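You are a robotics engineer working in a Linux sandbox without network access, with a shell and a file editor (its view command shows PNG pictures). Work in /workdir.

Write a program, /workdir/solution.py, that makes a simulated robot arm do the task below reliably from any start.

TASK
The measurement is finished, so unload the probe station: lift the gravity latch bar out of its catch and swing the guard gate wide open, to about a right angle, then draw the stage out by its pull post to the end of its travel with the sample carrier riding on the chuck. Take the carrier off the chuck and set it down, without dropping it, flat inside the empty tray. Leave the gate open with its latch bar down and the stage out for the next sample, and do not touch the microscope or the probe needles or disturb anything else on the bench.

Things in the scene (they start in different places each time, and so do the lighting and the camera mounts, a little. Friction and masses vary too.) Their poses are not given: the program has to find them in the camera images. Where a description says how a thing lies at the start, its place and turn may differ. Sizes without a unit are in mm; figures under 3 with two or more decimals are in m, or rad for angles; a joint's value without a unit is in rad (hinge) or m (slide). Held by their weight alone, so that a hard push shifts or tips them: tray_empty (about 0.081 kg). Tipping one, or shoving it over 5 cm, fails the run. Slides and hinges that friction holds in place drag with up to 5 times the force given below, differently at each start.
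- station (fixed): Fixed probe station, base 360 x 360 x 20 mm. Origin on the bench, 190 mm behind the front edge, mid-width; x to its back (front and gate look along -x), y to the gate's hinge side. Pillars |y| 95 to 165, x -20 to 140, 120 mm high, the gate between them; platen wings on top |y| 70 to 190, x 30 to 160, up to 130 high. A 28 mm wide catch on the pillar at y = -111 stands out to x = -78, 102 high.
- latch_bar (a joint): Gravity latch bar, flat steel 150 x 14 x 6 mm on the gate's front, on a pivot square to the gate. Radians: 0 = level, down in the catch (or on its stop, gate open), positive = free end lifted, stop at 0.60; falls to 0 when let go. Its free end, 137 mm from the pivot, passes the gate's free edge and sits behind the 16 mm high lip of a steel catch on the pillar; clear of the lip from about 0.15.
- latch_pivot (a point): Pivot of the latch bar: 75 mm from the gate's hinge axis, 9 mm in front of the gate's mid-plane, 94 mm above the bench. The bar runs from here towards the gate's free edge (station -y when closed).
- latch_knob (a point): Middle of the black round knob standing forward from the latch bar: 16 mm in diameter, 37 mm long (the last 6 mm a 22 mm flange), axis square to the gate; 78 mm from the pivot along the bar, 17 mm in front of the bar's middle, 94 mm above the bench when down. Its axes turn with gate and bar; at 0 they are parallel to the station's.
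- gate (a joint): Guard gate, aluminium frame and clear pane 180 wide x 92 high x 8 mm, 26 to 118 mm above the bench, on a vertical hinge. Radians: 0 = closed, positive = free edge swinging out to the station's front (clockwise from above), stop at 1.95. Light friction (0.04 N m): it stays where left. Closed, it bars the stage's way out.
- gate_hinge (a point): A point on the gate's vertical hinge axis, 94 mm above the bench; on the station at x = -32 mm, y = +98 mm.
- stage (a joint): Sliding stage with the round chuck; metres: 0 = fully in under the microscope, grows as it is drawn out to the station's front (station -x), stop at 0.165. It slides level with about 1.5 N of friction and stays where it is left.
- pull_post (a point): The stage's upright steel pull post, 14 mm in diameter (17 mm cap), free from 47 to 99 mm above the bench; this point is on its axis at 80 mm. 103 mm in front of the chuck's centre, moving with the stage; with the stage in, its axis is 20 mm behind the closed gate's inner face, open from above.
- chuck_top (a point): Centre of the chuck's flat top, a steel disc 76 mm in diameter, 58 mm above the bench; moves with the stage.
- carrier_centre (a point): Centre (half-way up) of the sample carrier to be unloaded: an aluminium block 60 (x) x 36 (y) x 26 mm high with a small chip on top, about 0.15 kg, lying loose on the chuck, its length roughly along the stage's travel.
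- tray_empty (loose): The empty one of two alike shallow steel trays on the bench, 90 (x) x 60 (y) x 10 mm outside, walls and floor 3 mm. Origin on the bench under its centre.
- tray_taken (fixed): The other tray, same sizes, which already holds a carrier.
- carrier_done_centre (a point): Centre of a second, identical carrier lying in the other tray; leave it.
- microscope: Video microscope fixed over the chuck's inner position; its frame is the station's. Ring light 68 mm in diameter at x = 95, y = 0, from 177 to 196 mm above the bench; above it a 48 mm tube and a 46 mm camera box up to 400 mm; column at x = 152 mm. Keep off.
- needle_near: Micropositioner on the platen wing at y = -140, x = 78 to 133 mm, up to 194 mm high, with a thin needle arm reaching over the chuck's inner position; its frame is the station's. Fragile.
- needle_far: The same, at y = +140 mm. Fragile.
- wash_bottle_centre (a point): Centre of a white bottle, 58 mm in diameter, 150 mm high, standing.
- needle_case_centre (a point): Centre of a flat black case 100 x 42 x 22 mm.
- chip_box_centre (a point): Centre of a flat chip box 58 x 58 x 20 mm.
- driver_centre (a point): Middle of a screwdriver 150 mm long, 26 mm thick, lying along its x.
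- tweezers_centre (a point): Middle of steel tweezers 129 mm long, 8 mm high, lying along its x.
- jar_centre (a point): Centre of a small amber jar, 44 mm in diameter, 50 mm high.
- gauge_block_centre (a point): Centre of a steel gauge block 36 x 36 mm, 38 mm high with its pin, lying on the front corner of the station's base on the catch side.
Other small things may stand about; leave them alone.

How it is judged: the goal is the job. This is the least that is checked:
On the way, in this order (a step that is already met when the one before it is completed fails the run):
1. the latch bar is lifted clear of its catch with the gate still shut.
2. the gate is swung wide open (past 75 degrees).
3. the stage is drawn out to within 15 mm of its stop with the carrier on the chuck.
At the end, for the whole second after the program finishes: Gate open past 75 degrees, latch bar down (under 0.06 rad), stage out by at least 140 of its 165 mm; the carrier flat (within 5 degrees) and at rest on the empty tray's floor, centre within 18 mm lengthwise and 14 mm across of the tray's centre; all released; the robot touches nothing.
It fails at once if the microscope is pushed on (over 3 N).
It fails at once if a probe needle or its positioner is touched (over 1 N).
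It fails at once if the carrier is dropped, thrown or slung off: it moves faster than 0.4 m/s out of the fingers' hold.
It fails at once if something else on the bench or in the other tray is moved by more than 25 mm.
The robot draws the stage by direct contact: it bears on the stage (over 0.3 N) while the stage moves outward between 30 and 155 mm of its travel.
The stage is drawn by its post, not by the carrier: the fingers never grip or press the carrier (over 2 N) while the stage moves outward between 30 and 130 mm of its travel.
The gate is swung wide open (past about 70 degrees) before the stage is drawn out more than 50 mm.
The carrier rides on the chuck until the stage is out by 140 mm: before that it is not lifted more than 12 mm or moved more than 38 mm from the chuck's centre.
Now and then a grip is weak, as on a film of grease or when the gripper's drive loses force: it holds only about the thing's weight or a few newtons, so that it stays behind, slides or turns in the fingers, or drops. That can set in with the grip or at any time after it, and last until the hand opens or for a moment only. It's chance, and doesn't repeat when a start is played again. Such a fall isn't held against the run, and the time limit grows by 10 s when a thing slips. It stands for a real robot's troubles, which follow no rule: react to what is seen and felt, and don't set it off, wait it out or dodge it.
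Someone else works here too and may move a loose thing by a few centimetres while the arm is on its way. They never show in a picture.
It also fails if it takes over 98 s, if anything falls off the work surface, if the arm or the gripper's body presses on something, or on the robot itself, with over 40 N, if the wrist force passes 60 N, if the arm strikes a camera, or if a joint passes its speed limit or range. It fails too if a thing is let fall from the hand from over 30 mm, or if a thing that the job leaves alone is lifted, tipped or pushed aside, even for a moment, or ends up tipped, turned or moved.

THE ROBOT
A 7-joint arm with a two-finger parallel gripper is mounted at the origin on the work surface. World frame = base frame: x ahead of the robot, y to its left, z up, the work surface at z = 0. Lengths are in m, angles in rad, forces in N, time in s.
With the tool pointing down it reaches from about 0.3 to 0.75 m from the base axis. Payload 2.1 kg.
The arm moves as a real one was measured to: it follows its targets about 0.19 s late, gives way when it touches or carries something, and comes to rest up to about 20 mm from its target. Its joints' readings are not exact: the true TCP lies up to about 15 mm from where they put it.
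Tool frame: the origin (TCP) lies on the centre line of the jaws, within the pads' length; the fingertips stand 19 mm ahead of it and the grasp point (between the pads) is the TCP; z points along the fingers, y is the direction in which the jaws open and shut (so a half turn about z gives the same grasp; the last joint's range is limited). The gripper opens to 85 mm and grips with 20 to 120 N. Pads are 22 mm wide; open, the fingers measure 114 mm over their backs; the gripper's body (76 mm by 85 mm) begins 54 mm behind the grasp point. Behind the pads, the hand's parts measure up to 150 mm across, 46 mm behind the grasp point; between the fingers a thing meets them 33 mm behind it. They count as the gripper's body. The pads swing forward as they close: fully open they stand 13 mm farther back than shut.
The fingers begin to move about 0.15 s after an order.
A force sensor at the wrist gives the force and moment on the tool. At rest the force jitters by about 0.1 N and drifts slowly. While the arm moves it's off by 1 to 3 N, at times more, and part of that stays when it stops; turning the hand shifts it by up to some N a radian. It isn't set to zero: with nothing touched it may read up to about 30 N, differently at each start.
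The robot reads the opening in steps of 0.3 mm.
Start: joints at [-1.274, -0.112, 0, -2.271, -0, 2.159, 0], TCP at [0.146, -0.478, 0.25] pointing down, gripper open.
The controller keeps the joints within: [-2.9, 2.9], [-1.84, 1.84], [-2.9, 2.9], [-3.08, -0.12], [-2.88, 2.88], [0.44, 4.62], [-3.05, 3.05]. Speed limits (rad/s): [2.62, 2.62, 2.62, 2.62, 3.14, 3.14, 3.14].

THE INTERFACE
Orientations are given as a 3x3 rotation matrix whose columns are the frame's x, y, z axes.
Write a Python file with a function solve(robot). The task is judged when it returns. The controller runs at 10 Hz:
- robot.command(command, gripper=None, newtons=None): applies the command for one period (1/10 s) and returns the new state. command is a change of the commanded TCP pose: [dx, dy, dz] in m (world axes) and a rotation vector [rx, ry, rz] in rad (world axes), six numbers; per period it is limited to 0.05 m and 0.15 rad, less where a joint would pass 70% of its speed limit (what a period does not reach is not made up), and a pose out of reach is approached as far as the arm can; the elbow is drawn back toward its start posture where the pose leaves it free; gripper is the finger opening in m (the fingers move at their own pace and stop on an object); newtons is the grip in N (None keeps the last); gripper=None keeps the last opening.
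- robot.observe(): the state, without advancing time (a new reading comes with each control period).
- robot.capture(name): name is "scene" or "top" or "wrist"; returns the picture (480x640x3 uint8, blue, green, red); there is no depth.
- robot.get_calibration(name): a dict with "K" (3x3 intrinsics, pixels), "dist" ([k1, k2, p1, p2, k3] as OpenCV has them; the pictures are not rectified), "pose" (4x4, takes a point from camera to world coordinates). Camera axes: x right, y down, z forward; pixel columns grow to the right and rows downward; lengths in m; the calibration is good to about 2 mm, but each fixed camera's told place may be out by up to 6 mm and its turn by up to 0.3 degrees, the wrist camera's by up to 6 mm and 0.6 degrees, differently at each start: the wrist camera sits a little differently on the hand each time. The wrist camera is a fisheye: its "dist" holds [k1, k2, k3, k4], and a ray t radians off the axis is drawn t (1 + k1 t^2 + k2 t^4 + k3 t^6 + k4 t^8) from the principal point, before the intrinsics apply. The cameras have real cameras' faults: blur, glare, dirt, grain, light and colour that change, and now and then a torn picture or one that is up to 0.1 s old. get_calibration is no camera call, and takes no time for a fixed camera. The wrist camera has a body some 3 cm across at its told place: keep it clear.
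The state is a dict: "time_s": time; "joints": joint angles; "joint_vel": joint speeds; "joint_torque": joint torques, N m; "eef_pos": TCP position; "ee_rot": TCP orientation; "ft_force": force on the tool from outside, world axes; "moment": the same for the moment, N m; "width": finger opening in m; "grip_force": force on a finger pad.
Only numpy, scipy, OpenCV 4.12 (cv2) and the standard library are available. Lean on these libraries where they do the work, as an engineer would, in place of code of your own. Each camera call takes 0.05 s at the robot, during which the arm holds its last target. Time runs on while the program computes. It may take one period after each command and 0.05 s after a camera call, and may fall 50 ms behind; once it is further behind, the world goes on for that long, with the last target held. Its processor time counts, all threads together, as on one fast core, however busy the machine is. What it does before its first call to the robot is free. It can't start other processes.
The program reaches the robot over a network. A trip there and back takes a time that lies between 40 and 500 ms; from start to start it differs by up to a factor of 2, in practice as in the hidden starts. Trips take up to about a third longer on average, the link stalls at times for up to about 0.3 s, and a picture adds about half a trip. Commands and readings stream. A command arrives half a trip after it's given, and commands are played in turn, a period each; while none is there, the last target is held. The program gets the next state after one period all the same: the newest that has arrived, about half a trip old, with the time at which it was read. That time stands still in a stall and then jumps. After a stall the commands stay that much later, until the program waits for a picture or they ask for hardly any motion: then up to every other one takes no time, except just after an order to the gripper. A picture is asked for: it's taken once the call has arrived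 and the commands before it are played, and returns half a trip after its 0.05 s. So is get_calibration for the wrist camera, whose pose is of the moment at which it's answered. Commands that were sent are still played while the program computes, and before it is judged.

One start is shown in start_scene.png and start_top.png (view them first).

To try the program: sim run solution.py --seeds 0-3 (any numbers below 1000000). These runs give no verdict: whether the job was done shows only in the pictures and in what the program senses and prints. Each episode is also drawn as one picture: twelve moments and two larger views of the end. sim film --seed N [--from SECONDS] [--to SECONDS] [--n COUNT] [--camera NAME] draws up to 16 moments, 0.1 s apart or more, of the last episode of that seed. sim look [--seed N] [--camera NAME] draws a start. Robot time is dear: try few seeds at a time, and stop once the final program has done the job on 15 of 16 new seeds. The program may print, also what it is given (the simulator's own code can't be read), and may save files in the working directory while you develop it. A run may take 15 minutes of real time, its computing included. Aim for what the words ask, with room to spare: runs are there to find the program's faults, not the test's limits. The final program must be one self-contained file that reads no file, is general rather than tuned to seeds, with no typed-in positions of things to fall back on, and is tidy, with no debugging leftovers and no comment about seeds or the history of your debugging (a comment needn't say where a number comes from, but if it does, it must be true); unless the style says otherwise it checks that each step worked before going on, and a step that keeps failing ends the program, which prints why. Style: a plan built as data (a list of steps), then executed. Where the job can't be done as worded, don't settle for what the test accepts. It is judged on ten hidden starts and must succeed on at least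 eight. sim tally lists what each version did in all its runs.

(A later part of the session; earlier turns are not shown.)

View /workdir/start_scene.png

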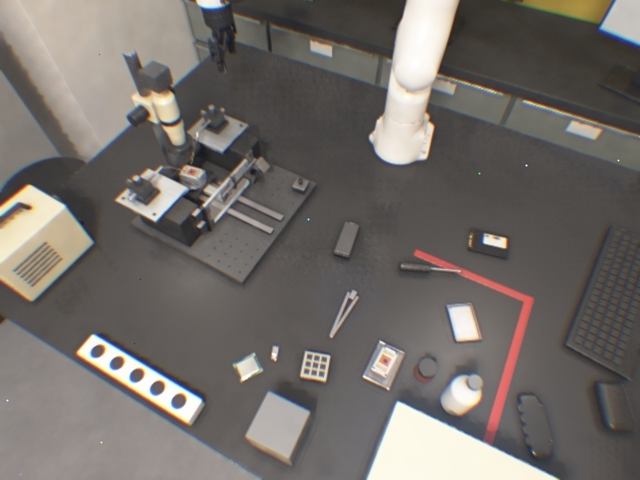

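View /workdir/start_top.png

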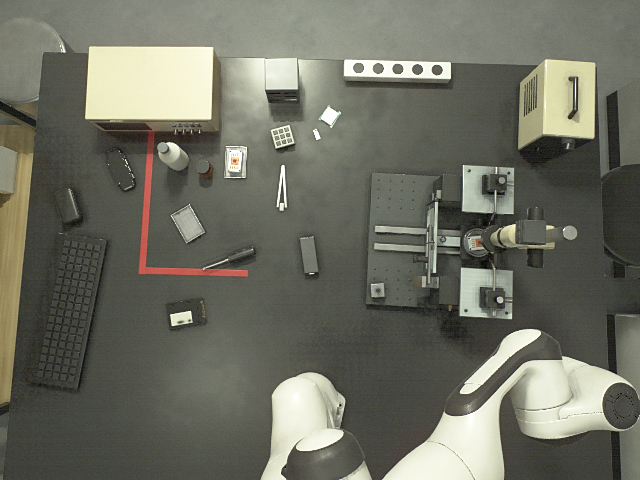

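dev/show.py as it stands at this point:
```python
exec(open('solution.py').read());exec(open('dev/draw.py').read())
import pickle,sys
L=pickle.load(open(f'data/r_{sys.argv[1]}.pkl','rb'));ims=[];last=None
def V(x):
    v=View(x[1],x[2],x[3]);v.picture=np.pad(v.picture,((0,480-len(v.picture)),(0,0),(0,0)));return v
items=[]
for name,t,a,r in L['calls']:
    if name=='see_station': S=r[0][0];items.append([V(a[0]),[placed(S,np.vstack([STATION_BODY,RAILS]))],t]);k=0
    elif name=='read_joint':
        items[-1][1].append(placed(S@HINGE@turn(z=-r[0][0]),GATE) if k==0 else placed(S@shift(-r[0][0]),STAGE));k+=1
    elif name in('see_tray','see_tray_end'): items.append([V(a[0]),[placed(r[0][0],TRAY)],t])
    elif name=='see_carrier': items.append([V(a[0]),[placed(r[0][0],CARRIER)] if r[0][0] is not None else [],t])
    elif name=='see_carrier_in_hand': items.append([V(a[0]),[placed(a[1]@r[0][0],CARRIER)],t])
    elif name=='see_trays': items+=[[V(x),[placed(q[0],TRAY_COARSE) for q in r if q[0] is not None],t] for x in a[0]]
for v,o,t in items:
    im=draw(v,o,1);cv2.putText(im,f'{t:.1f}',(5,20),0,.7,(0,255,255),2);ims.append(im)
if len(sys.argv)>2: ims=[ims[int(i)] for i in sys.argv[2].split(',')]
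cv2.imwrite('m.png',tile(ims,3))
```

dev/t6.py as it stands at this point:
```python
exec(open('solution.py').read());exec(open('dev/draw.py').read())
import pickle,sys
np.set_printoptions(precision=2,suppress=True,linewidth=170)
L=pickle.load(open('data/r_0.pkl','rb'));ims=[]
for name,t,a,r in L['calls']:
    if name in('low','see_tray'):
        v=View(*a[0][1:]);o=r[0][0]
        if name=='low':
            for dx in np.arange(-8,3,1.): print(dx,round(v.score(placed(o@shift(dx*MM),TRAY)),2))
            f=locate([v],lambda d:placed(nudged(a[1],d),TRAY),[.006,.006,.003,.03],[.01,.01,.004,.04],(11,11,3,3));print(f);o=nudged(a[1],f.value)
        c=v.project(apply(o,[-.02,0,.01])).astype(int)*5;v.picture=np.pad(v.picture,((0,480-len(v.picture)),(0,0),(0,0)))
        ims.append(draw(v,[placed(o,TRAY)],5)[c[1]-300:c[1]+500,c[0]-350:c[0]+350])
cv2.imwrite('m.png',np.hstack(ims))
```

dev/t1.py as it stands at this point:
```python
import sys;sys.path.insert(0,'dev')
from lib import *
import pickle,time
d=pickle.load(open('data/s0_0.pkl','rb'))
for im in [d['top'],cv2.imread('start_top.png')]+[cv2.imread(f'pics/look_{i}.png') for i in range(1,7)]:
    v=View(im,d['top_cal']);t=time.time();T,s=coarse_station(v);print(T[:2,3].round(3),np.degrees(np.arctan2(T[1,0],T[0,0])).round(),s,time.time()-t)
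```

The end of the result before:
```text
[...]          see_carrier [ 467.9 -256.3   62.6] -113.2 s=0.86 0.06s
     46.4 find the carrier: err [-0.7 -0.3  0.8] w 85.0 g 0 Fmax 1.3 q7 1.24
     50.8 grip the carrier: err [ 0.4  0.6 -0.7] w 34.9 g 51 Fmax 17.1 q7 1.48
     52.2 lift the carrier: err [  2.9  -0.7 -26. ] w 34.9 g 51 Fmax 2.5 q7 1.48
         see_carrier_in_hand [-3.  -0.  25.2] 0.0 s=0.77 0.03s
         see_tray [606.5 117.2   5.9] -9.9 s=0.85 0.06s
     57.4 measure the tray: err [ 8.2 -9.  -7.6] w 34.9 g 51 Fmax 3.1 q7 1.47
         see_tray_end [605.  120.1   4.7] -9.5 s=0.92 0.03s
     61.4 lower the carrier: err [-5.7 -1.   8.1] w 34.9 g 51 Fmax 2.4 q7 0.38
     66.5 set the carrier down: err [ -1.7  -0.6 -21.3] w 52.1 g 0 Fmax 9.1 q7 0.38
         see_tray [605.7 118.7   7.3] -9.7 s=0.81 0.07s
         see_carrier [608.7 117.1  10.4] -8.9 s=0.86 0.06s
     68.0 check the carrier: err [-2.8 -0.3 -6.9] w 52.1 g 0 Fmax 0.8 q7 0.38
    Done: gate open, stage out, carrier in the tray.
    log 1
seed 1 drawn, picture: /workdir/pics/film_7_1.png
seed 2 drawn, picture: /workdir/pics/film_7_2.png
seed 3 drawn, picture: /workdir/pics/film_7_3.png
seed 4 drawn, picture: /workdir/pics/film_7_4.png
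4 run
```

```bash
cd /workdir; python3 dev/show.py 4
```

View /workdir/m.png

View /workdir/pics/film_7_3.png

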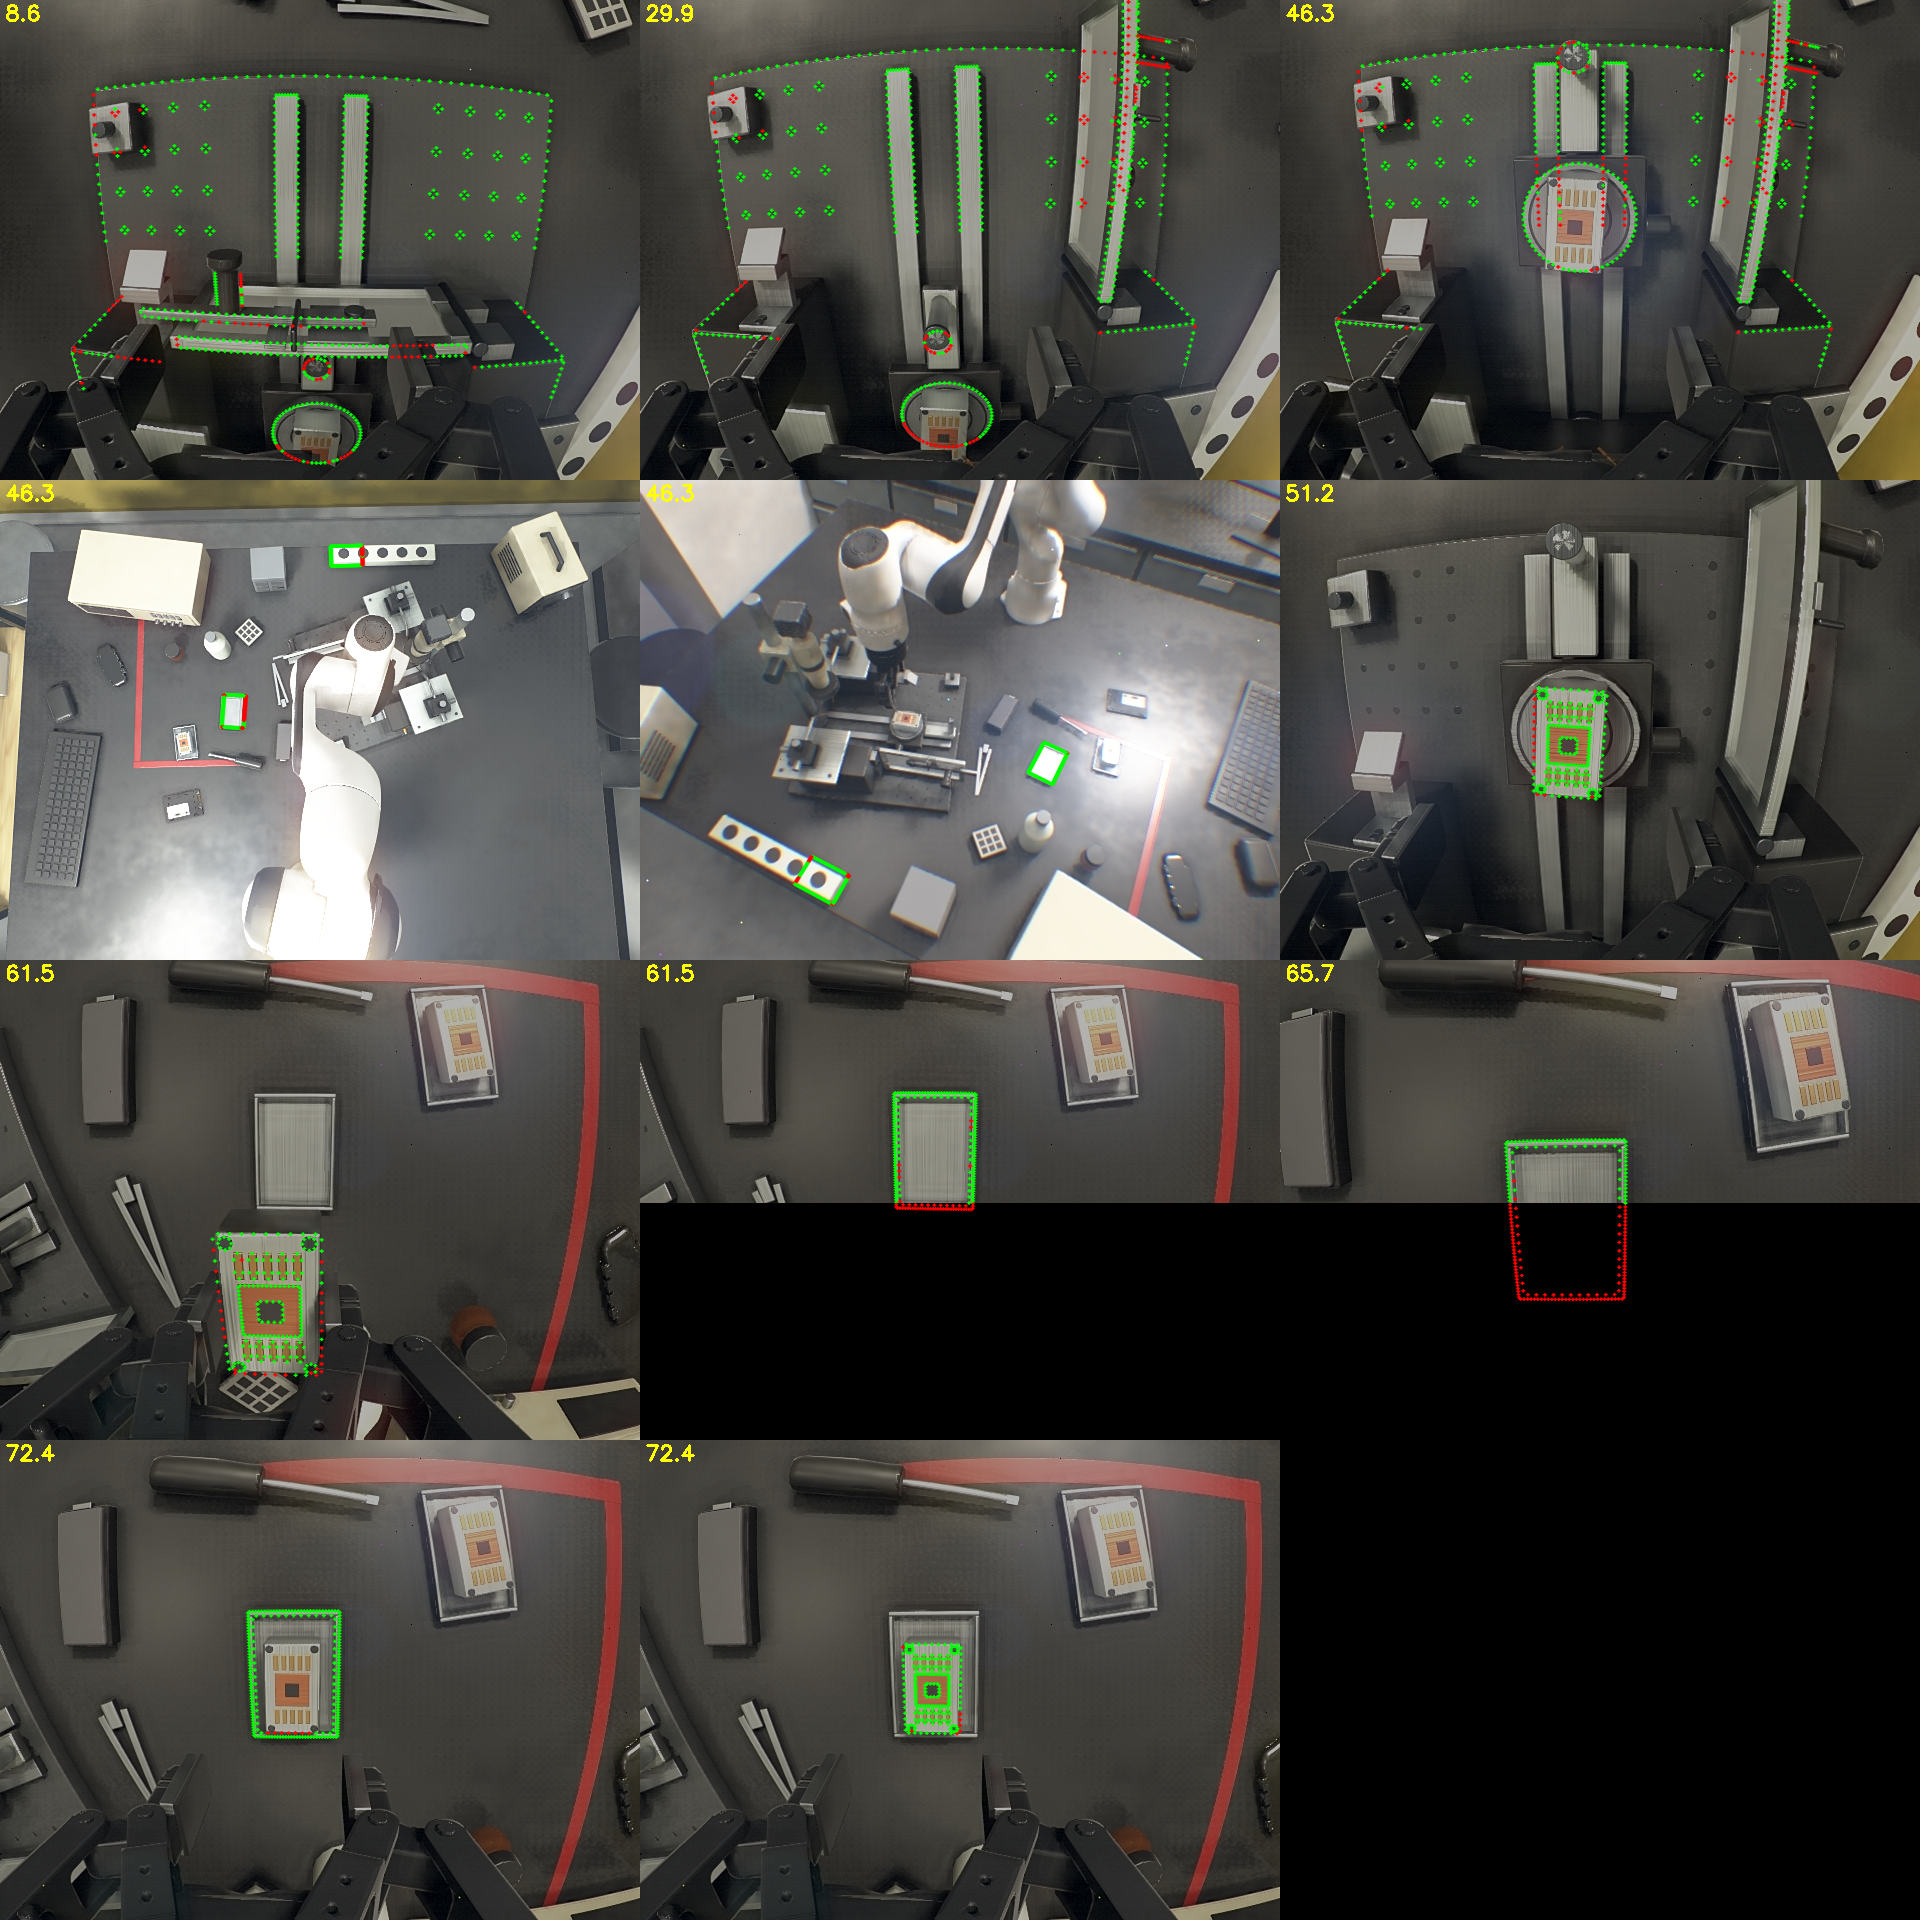

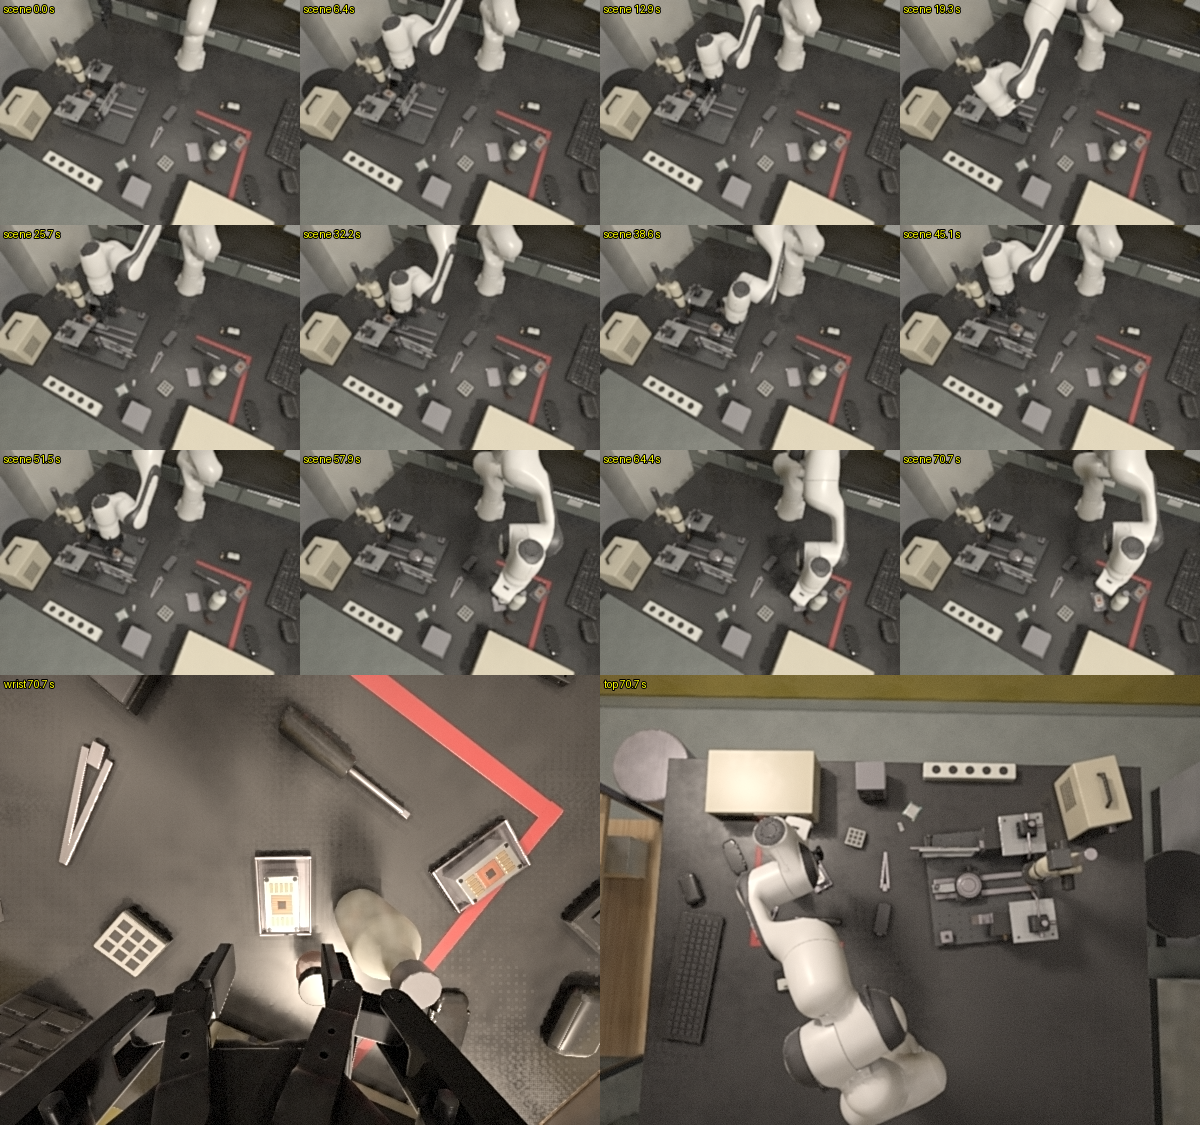

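```bash
cd /workdir; mkdir -p looks; for s in $(seq 100 159); do f=$(sim look --seed $s --camera top | awk '{print $2}'); mv $f looks/top_$s.png; done
cat > dev/t7.py <<'E'
exec(open('solution.py').read());exec(open('dev/draw.py').read())
import pickle
np.set_printoptions(precision=0,suppress=True,linewidth=170)
cal=pickle.load(open('data/s0_0.pkl','rb'))['top_cal'];ims=[]
BOTTLE=np.vstack([ring(0,0,z,29,1,24) for z in (5,40,75,105)])
for s in range(100,160):
    v=View(cv2.imread(f'looks/top_{s}.png'),cal,cal['pose']);st=see_station_from_afar(v)
    g=sweep([v],TRAY_COARSE,shift(x=.4),.55,4*MM,HALF_TURN,10)
    fs=[fit_pose([v],TRAY_COARSE,x,[.01,.01,2*MM,.1]) for x in g]
    fs=sorted([f for f in fs if .3<norm(f.value[:2,3])<.8],key=lambda f:-f.score)[:3]
    e=min(fs[:2],key=lambda f:orangeness([v],f.value))
    b=sweep([v],BOTTLE,shift(.55,.25),.25,4*MM,[0],1)[0]
    d=(inv(e.value)@b)[:2,3]*1e3
    print(s,st.value[:2,3]*1e3,round(heading(st.value)/DEG),round(st.score,2),[(round(float(f.score),2),round(orangeness([v],f.value))) for f in fs],e.value[:2,3]*1e3,round(heading(e.value)/DEG),'bottle',d,round(norm(d)))
    if norm(d)<125: 
        im=draw(v,[placed(b,BOTTLE)[::3],placed(e.value,TRAY_COARSE)[::4]])[160:640,180:660].copy();cv2.putText(im,str(s),(5,20),0,.7,(0,255,255),2);ims.append(im)
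cv2.imwrite('m.png',tile(ims,4))
E
python3 dev/t7.py
```

View /workdir/m.png

```text
100 [ 505. -298.] -100 0.86 [(0.87, 10), (0.8, 64)] [515. 223.] 3 bottle [113.  -5.] 113
101 [ 518. -321.] -84 0.93 [(0.9, 1), (0.85, 51)] [495. 227.] 4 bottle [251. -43.] 254
102 [ 450. -319.] -91 0.81 [(0.89, 1), (0.85, 72), (0.74, 8)] [473. 135.] 35 bottle [204. -48.] 210
103 [ 599. -212.] -74 0.93 [(0.89, 6), (0.87, 74), (0.66, 11)] [428. 384.] -25 bottle [267.   7.] 267
104 [ 494. -305.] -99 0.93 [(0.88, 78), (0.86, 5)] [535. 374.] -1 bottle [ 140. -140.] 198
105 [ 419. -328.] -87 0.93 [(0.91, 3), (0.91, 66)] [594. 276.] 0 bottle [-100. -243.] 263
106 [ 533. -326.] -86 0.89 [(0.88, 84), (0.87, 0)] [430. 313.] -30 bottle [196. -83.] 213
107 [ 467. -353.] -79 0.84 [(0.91, 84), (0.91, 2)] [539.  94.] 32 bottle [268.   5.] 268
108 [ 475. -336.] -92 0.93 [(0.91, 2), (0.9, 80)] [592. 344.] -23 bottle [  -9. -261.] 261
109 [ 593. -191.] -93 0.89 [(0.89, 4), (0.86, 63)] [503. 403.] 19 bottle [  68. -209.] 220
110 [ 547. -299.] -86 0.89 [(0.91, 1), (0.86, 64)] [505. 121.] 10 bottle [207.  52.] 213
111 [ 521. -243.] -81 0.87 [(0.88, 2), (0.86, 72)] [480. 336.] 31 bottle [  85. -209.] 226
112 [ 517. -376.] -103 0.89 [(0.87, 5), (0.85, 64)] [518. 311.] -1 bottle [  85. -174.] 194
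113 [ 447. -347.] -82 0.88 [(0.9, 1), (0.87, 65)] [516. 300.] 15 bottle [ 101. -102.] 143
114 [ 463. -294.] -81 0.93 [(0.93, 23), (0.88, 69)] [655. 259.] 34 bottle [-21.  -4.] 21
115 [ 495. -317.] -75 0.85 [(0.81, 10), (0.65, 66), (0.6, 12)] [610. 212.] 12 bottle [-20.  -8.] 22
116 [ 634. -217.] -71 0.91 [(0.9, 1), (0.85, 22)] [455. 282.] -14 bottle [203.  -2.] 203
117 [ 484. -401.] -91 0.89 [(0.86, 5), (0.84, 77)] [594. 359.] 24 bottle [   5. -163.] 163
118 [ 571. -302.] -94 0.91 [(0.87, 2)] [567. 234.] 9 bottle [123. -22.] 125
119 [ 469. -214.] -98 0.93 [(0.92, 3), (0.9, 75), (0.75, 21)] [516.  46.] -9 bottle [121. 239.] 268
120 [ 464. -330.] -81 0.78 [(0.79, 13), (0.74, 81)] [380. 211.] -9 bottle [250.  56.] 256
121 [ 407. -345.] -83 0.89 [(0.84, 68), (0.83, 6)] [490. 383.] 7 bottle [126. -79.] 148
122 [ 569. -224.] -94 0.82 [(0.88, 3), (0.86, 69)] [536. 419.] 2 bottle [ -32. -338.] 340
123 [ 429. -327.] -97 0.76 [(0.85, 8), (0.78, 84)] [541. 133.] 9 bottle [-22.  -5.] 23
124 [ 441. -294.] -78 0.92 [(0.9, 1), (0.87, 58)] [581. 316.] 0 bottle [  72. -143.] 160
125 [ 589. -262.] -95 0.86 [(0.92, 6), (0.83, 52)] [480. 266.] -29 bottle [220.  80.] 235
126 [ 608. -216.] -71 0.9 [(0.93, 4), (0.91, 75), (0.77, 10)] [472. 265.] -14 bottle [225.  25.] 226
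127 [ 423. -340.] -74 0.89 [(0.92, 2), (0.86, 54)] [468. 151.] -13 bottle [10. -9.] 14
128 [ 441. -390.] -90 0.84 [(0.89, 2), (0.86, 67)] [650. 264.] -17 bottle [103. -30.] 108
129 [ 544. -246.] -72 0.9 [(0.87, 1), (0.85, 64)] [518. 306.] 18 bottle [ 128. -167.] 210
130 [ 486. -372.] -90 0.76 [(0.93, 7), (0.9, 77)] [555. 325.] -3 bottle [  94. -108.] 144
131 [ 600. -193.] -99 0.85 [(0.91, 2), (0.86, 64), (0.76, 8)] [467.  92.] -30 bottle [193. 210.] 285
132 [ 590. -188.] -72 0.9 [(0.93, 1)] [470. 173.] -19 bottle [176. 107.] 206
133 [ 545. -205.] -83 0.81 [(0.91, 2), (0.88, 79)] [535. 215.] 1 bottle [118.   7.] 118
134 [ 546. -321.] -77 0.75 [(0.74, 13)] [384. 263.] -30 bottle [231. 137.] 268
135 [ 525. -303.] -70 0.92 [(0.91, 4), (0.87, 81)] [548. 255.] -11 bottle [111.  19.] 113
136 [ 561. -369.] -91 0.93 [(0.93, 2), (0.9, 78)] [549. 195.] 9 bottle [154.   4.] 154
137 [ 570. -294.] -81 0.86 [(0.93, 4), (0.88, 77)] [546.  49.] 0 bottle [ 2. -5.] 5
138 [ 587. -213.] -71 0.86 [(0.9, 4), (0.85, 86)] [478. 401.] -20 bottle [ -25. -210.] 211
139 [ 499. -244.] -102 0.85 [(0.88, 5), (0.83, 62)] [447. 259.] -17 bottle [286.  27.] 287
140 [ 580. -249.] -96 0.9 [(0.93, 4), (0.89, 77)] [581.  75.] -25 bottle [ 6. -5.] 8
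141 [ 423. -350.] -97 0.94 [(0.92, 11), (0.87, 69)] [508. 389.] -20 bottle [ 229. -131.] 264
142 [ 423. -308.] -71 0.94 [(0.94, 3), (0.87, 70)] [458. 228.] -16 bottle [269.  71.] 278
143 [ 430. -317.] -81 0.9 [(0.89, 5), (0.84, 71)] [494. 155.] 32 bottle [214. -37.] 217
144 [ 488. -309.] -99 0.89 [(0.85, 7)] [454. 236.] -21 bottle [252.  74.] 263
145 [ 574. -245.] -95 0.88 [(0.91, 2), (0.87, 57)] [572.  55.] 2 bottle [-23. 282.] 282
146 [ 446. -319.] -91 0.91 [(0.91, 1), (0.85, 74)] [428. 117.] -10 bottle [ 5. -8.] 10
147 [ 470. -265.] -84 0.89 [(0.91, 2), (0.88, 86), (0.73, 3)] [454. 157.] 32 bottle [212. -58.] 219
148 [ 448. -392.] -79 0.88 [(0.89, 3), (0.84, 94), (0.71, 5)] [450. 156.] 25 bottle [ 0. -4.] 4
149 [ 539. -364.] -80 0.86 [(0.83, 6), (0.77, 62), (0.68, 10)] [560.  70.] -21 bottle [ 76. 170.] 186
150 [ 490. -201.] -93 0.92 [(0.89, 2), (0.85, 55)] [630. 263.] 19 bottle [ 62. -84.] 104
151 [ 472. -275.] -82 0.81 [(0.91, 1), (0.85, 61)] [453. 265.] 31 bottle [ -43. -185.] 190
152 [ 481. -407.] -84 0.91 [(0.91, 1), (0.87, 67)] [623. 286.] 8 bottle [ 45. -89.] 100
153 [ 473. -378.] -76 0.76 [(0.87, 4), (0.85, 53)] [407. 351.] 23 bottle [ 200. -248.] 319
154 [ 477. -153.] -96 0.92 [(0.92, 1), (0.9, 86)] [575. 238.] 23 bottle [-10.  -6.] 12
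155 [ 539. -163.] -82 0.86 [(0.86, 10), (0.8, 76), (0.6, 12)] [587. 343.] -20 bottle [ 79. -93.] 122
156 [ 540. -248.] -99 0.84 [(0.91, 1), (0.84, 53)] [502.  53.] 22 bottle [216.  60.] 224
157 [ 448. -205.] -96 0.92 [(0.91, 2), (0.89, 67)] [449. 426.] 31 bottle [  89. -261.] 276
158 [ 510. -388.] -83 0.91 [(0.87, 5)] [546. 184.] -29 bottle [60. 94.] 111
159 [ 419. -343.] -93 0.87 [(0.88, 2), (0.87, 66)] [571. 270.] 5 bottle [105. -99.] 145
```

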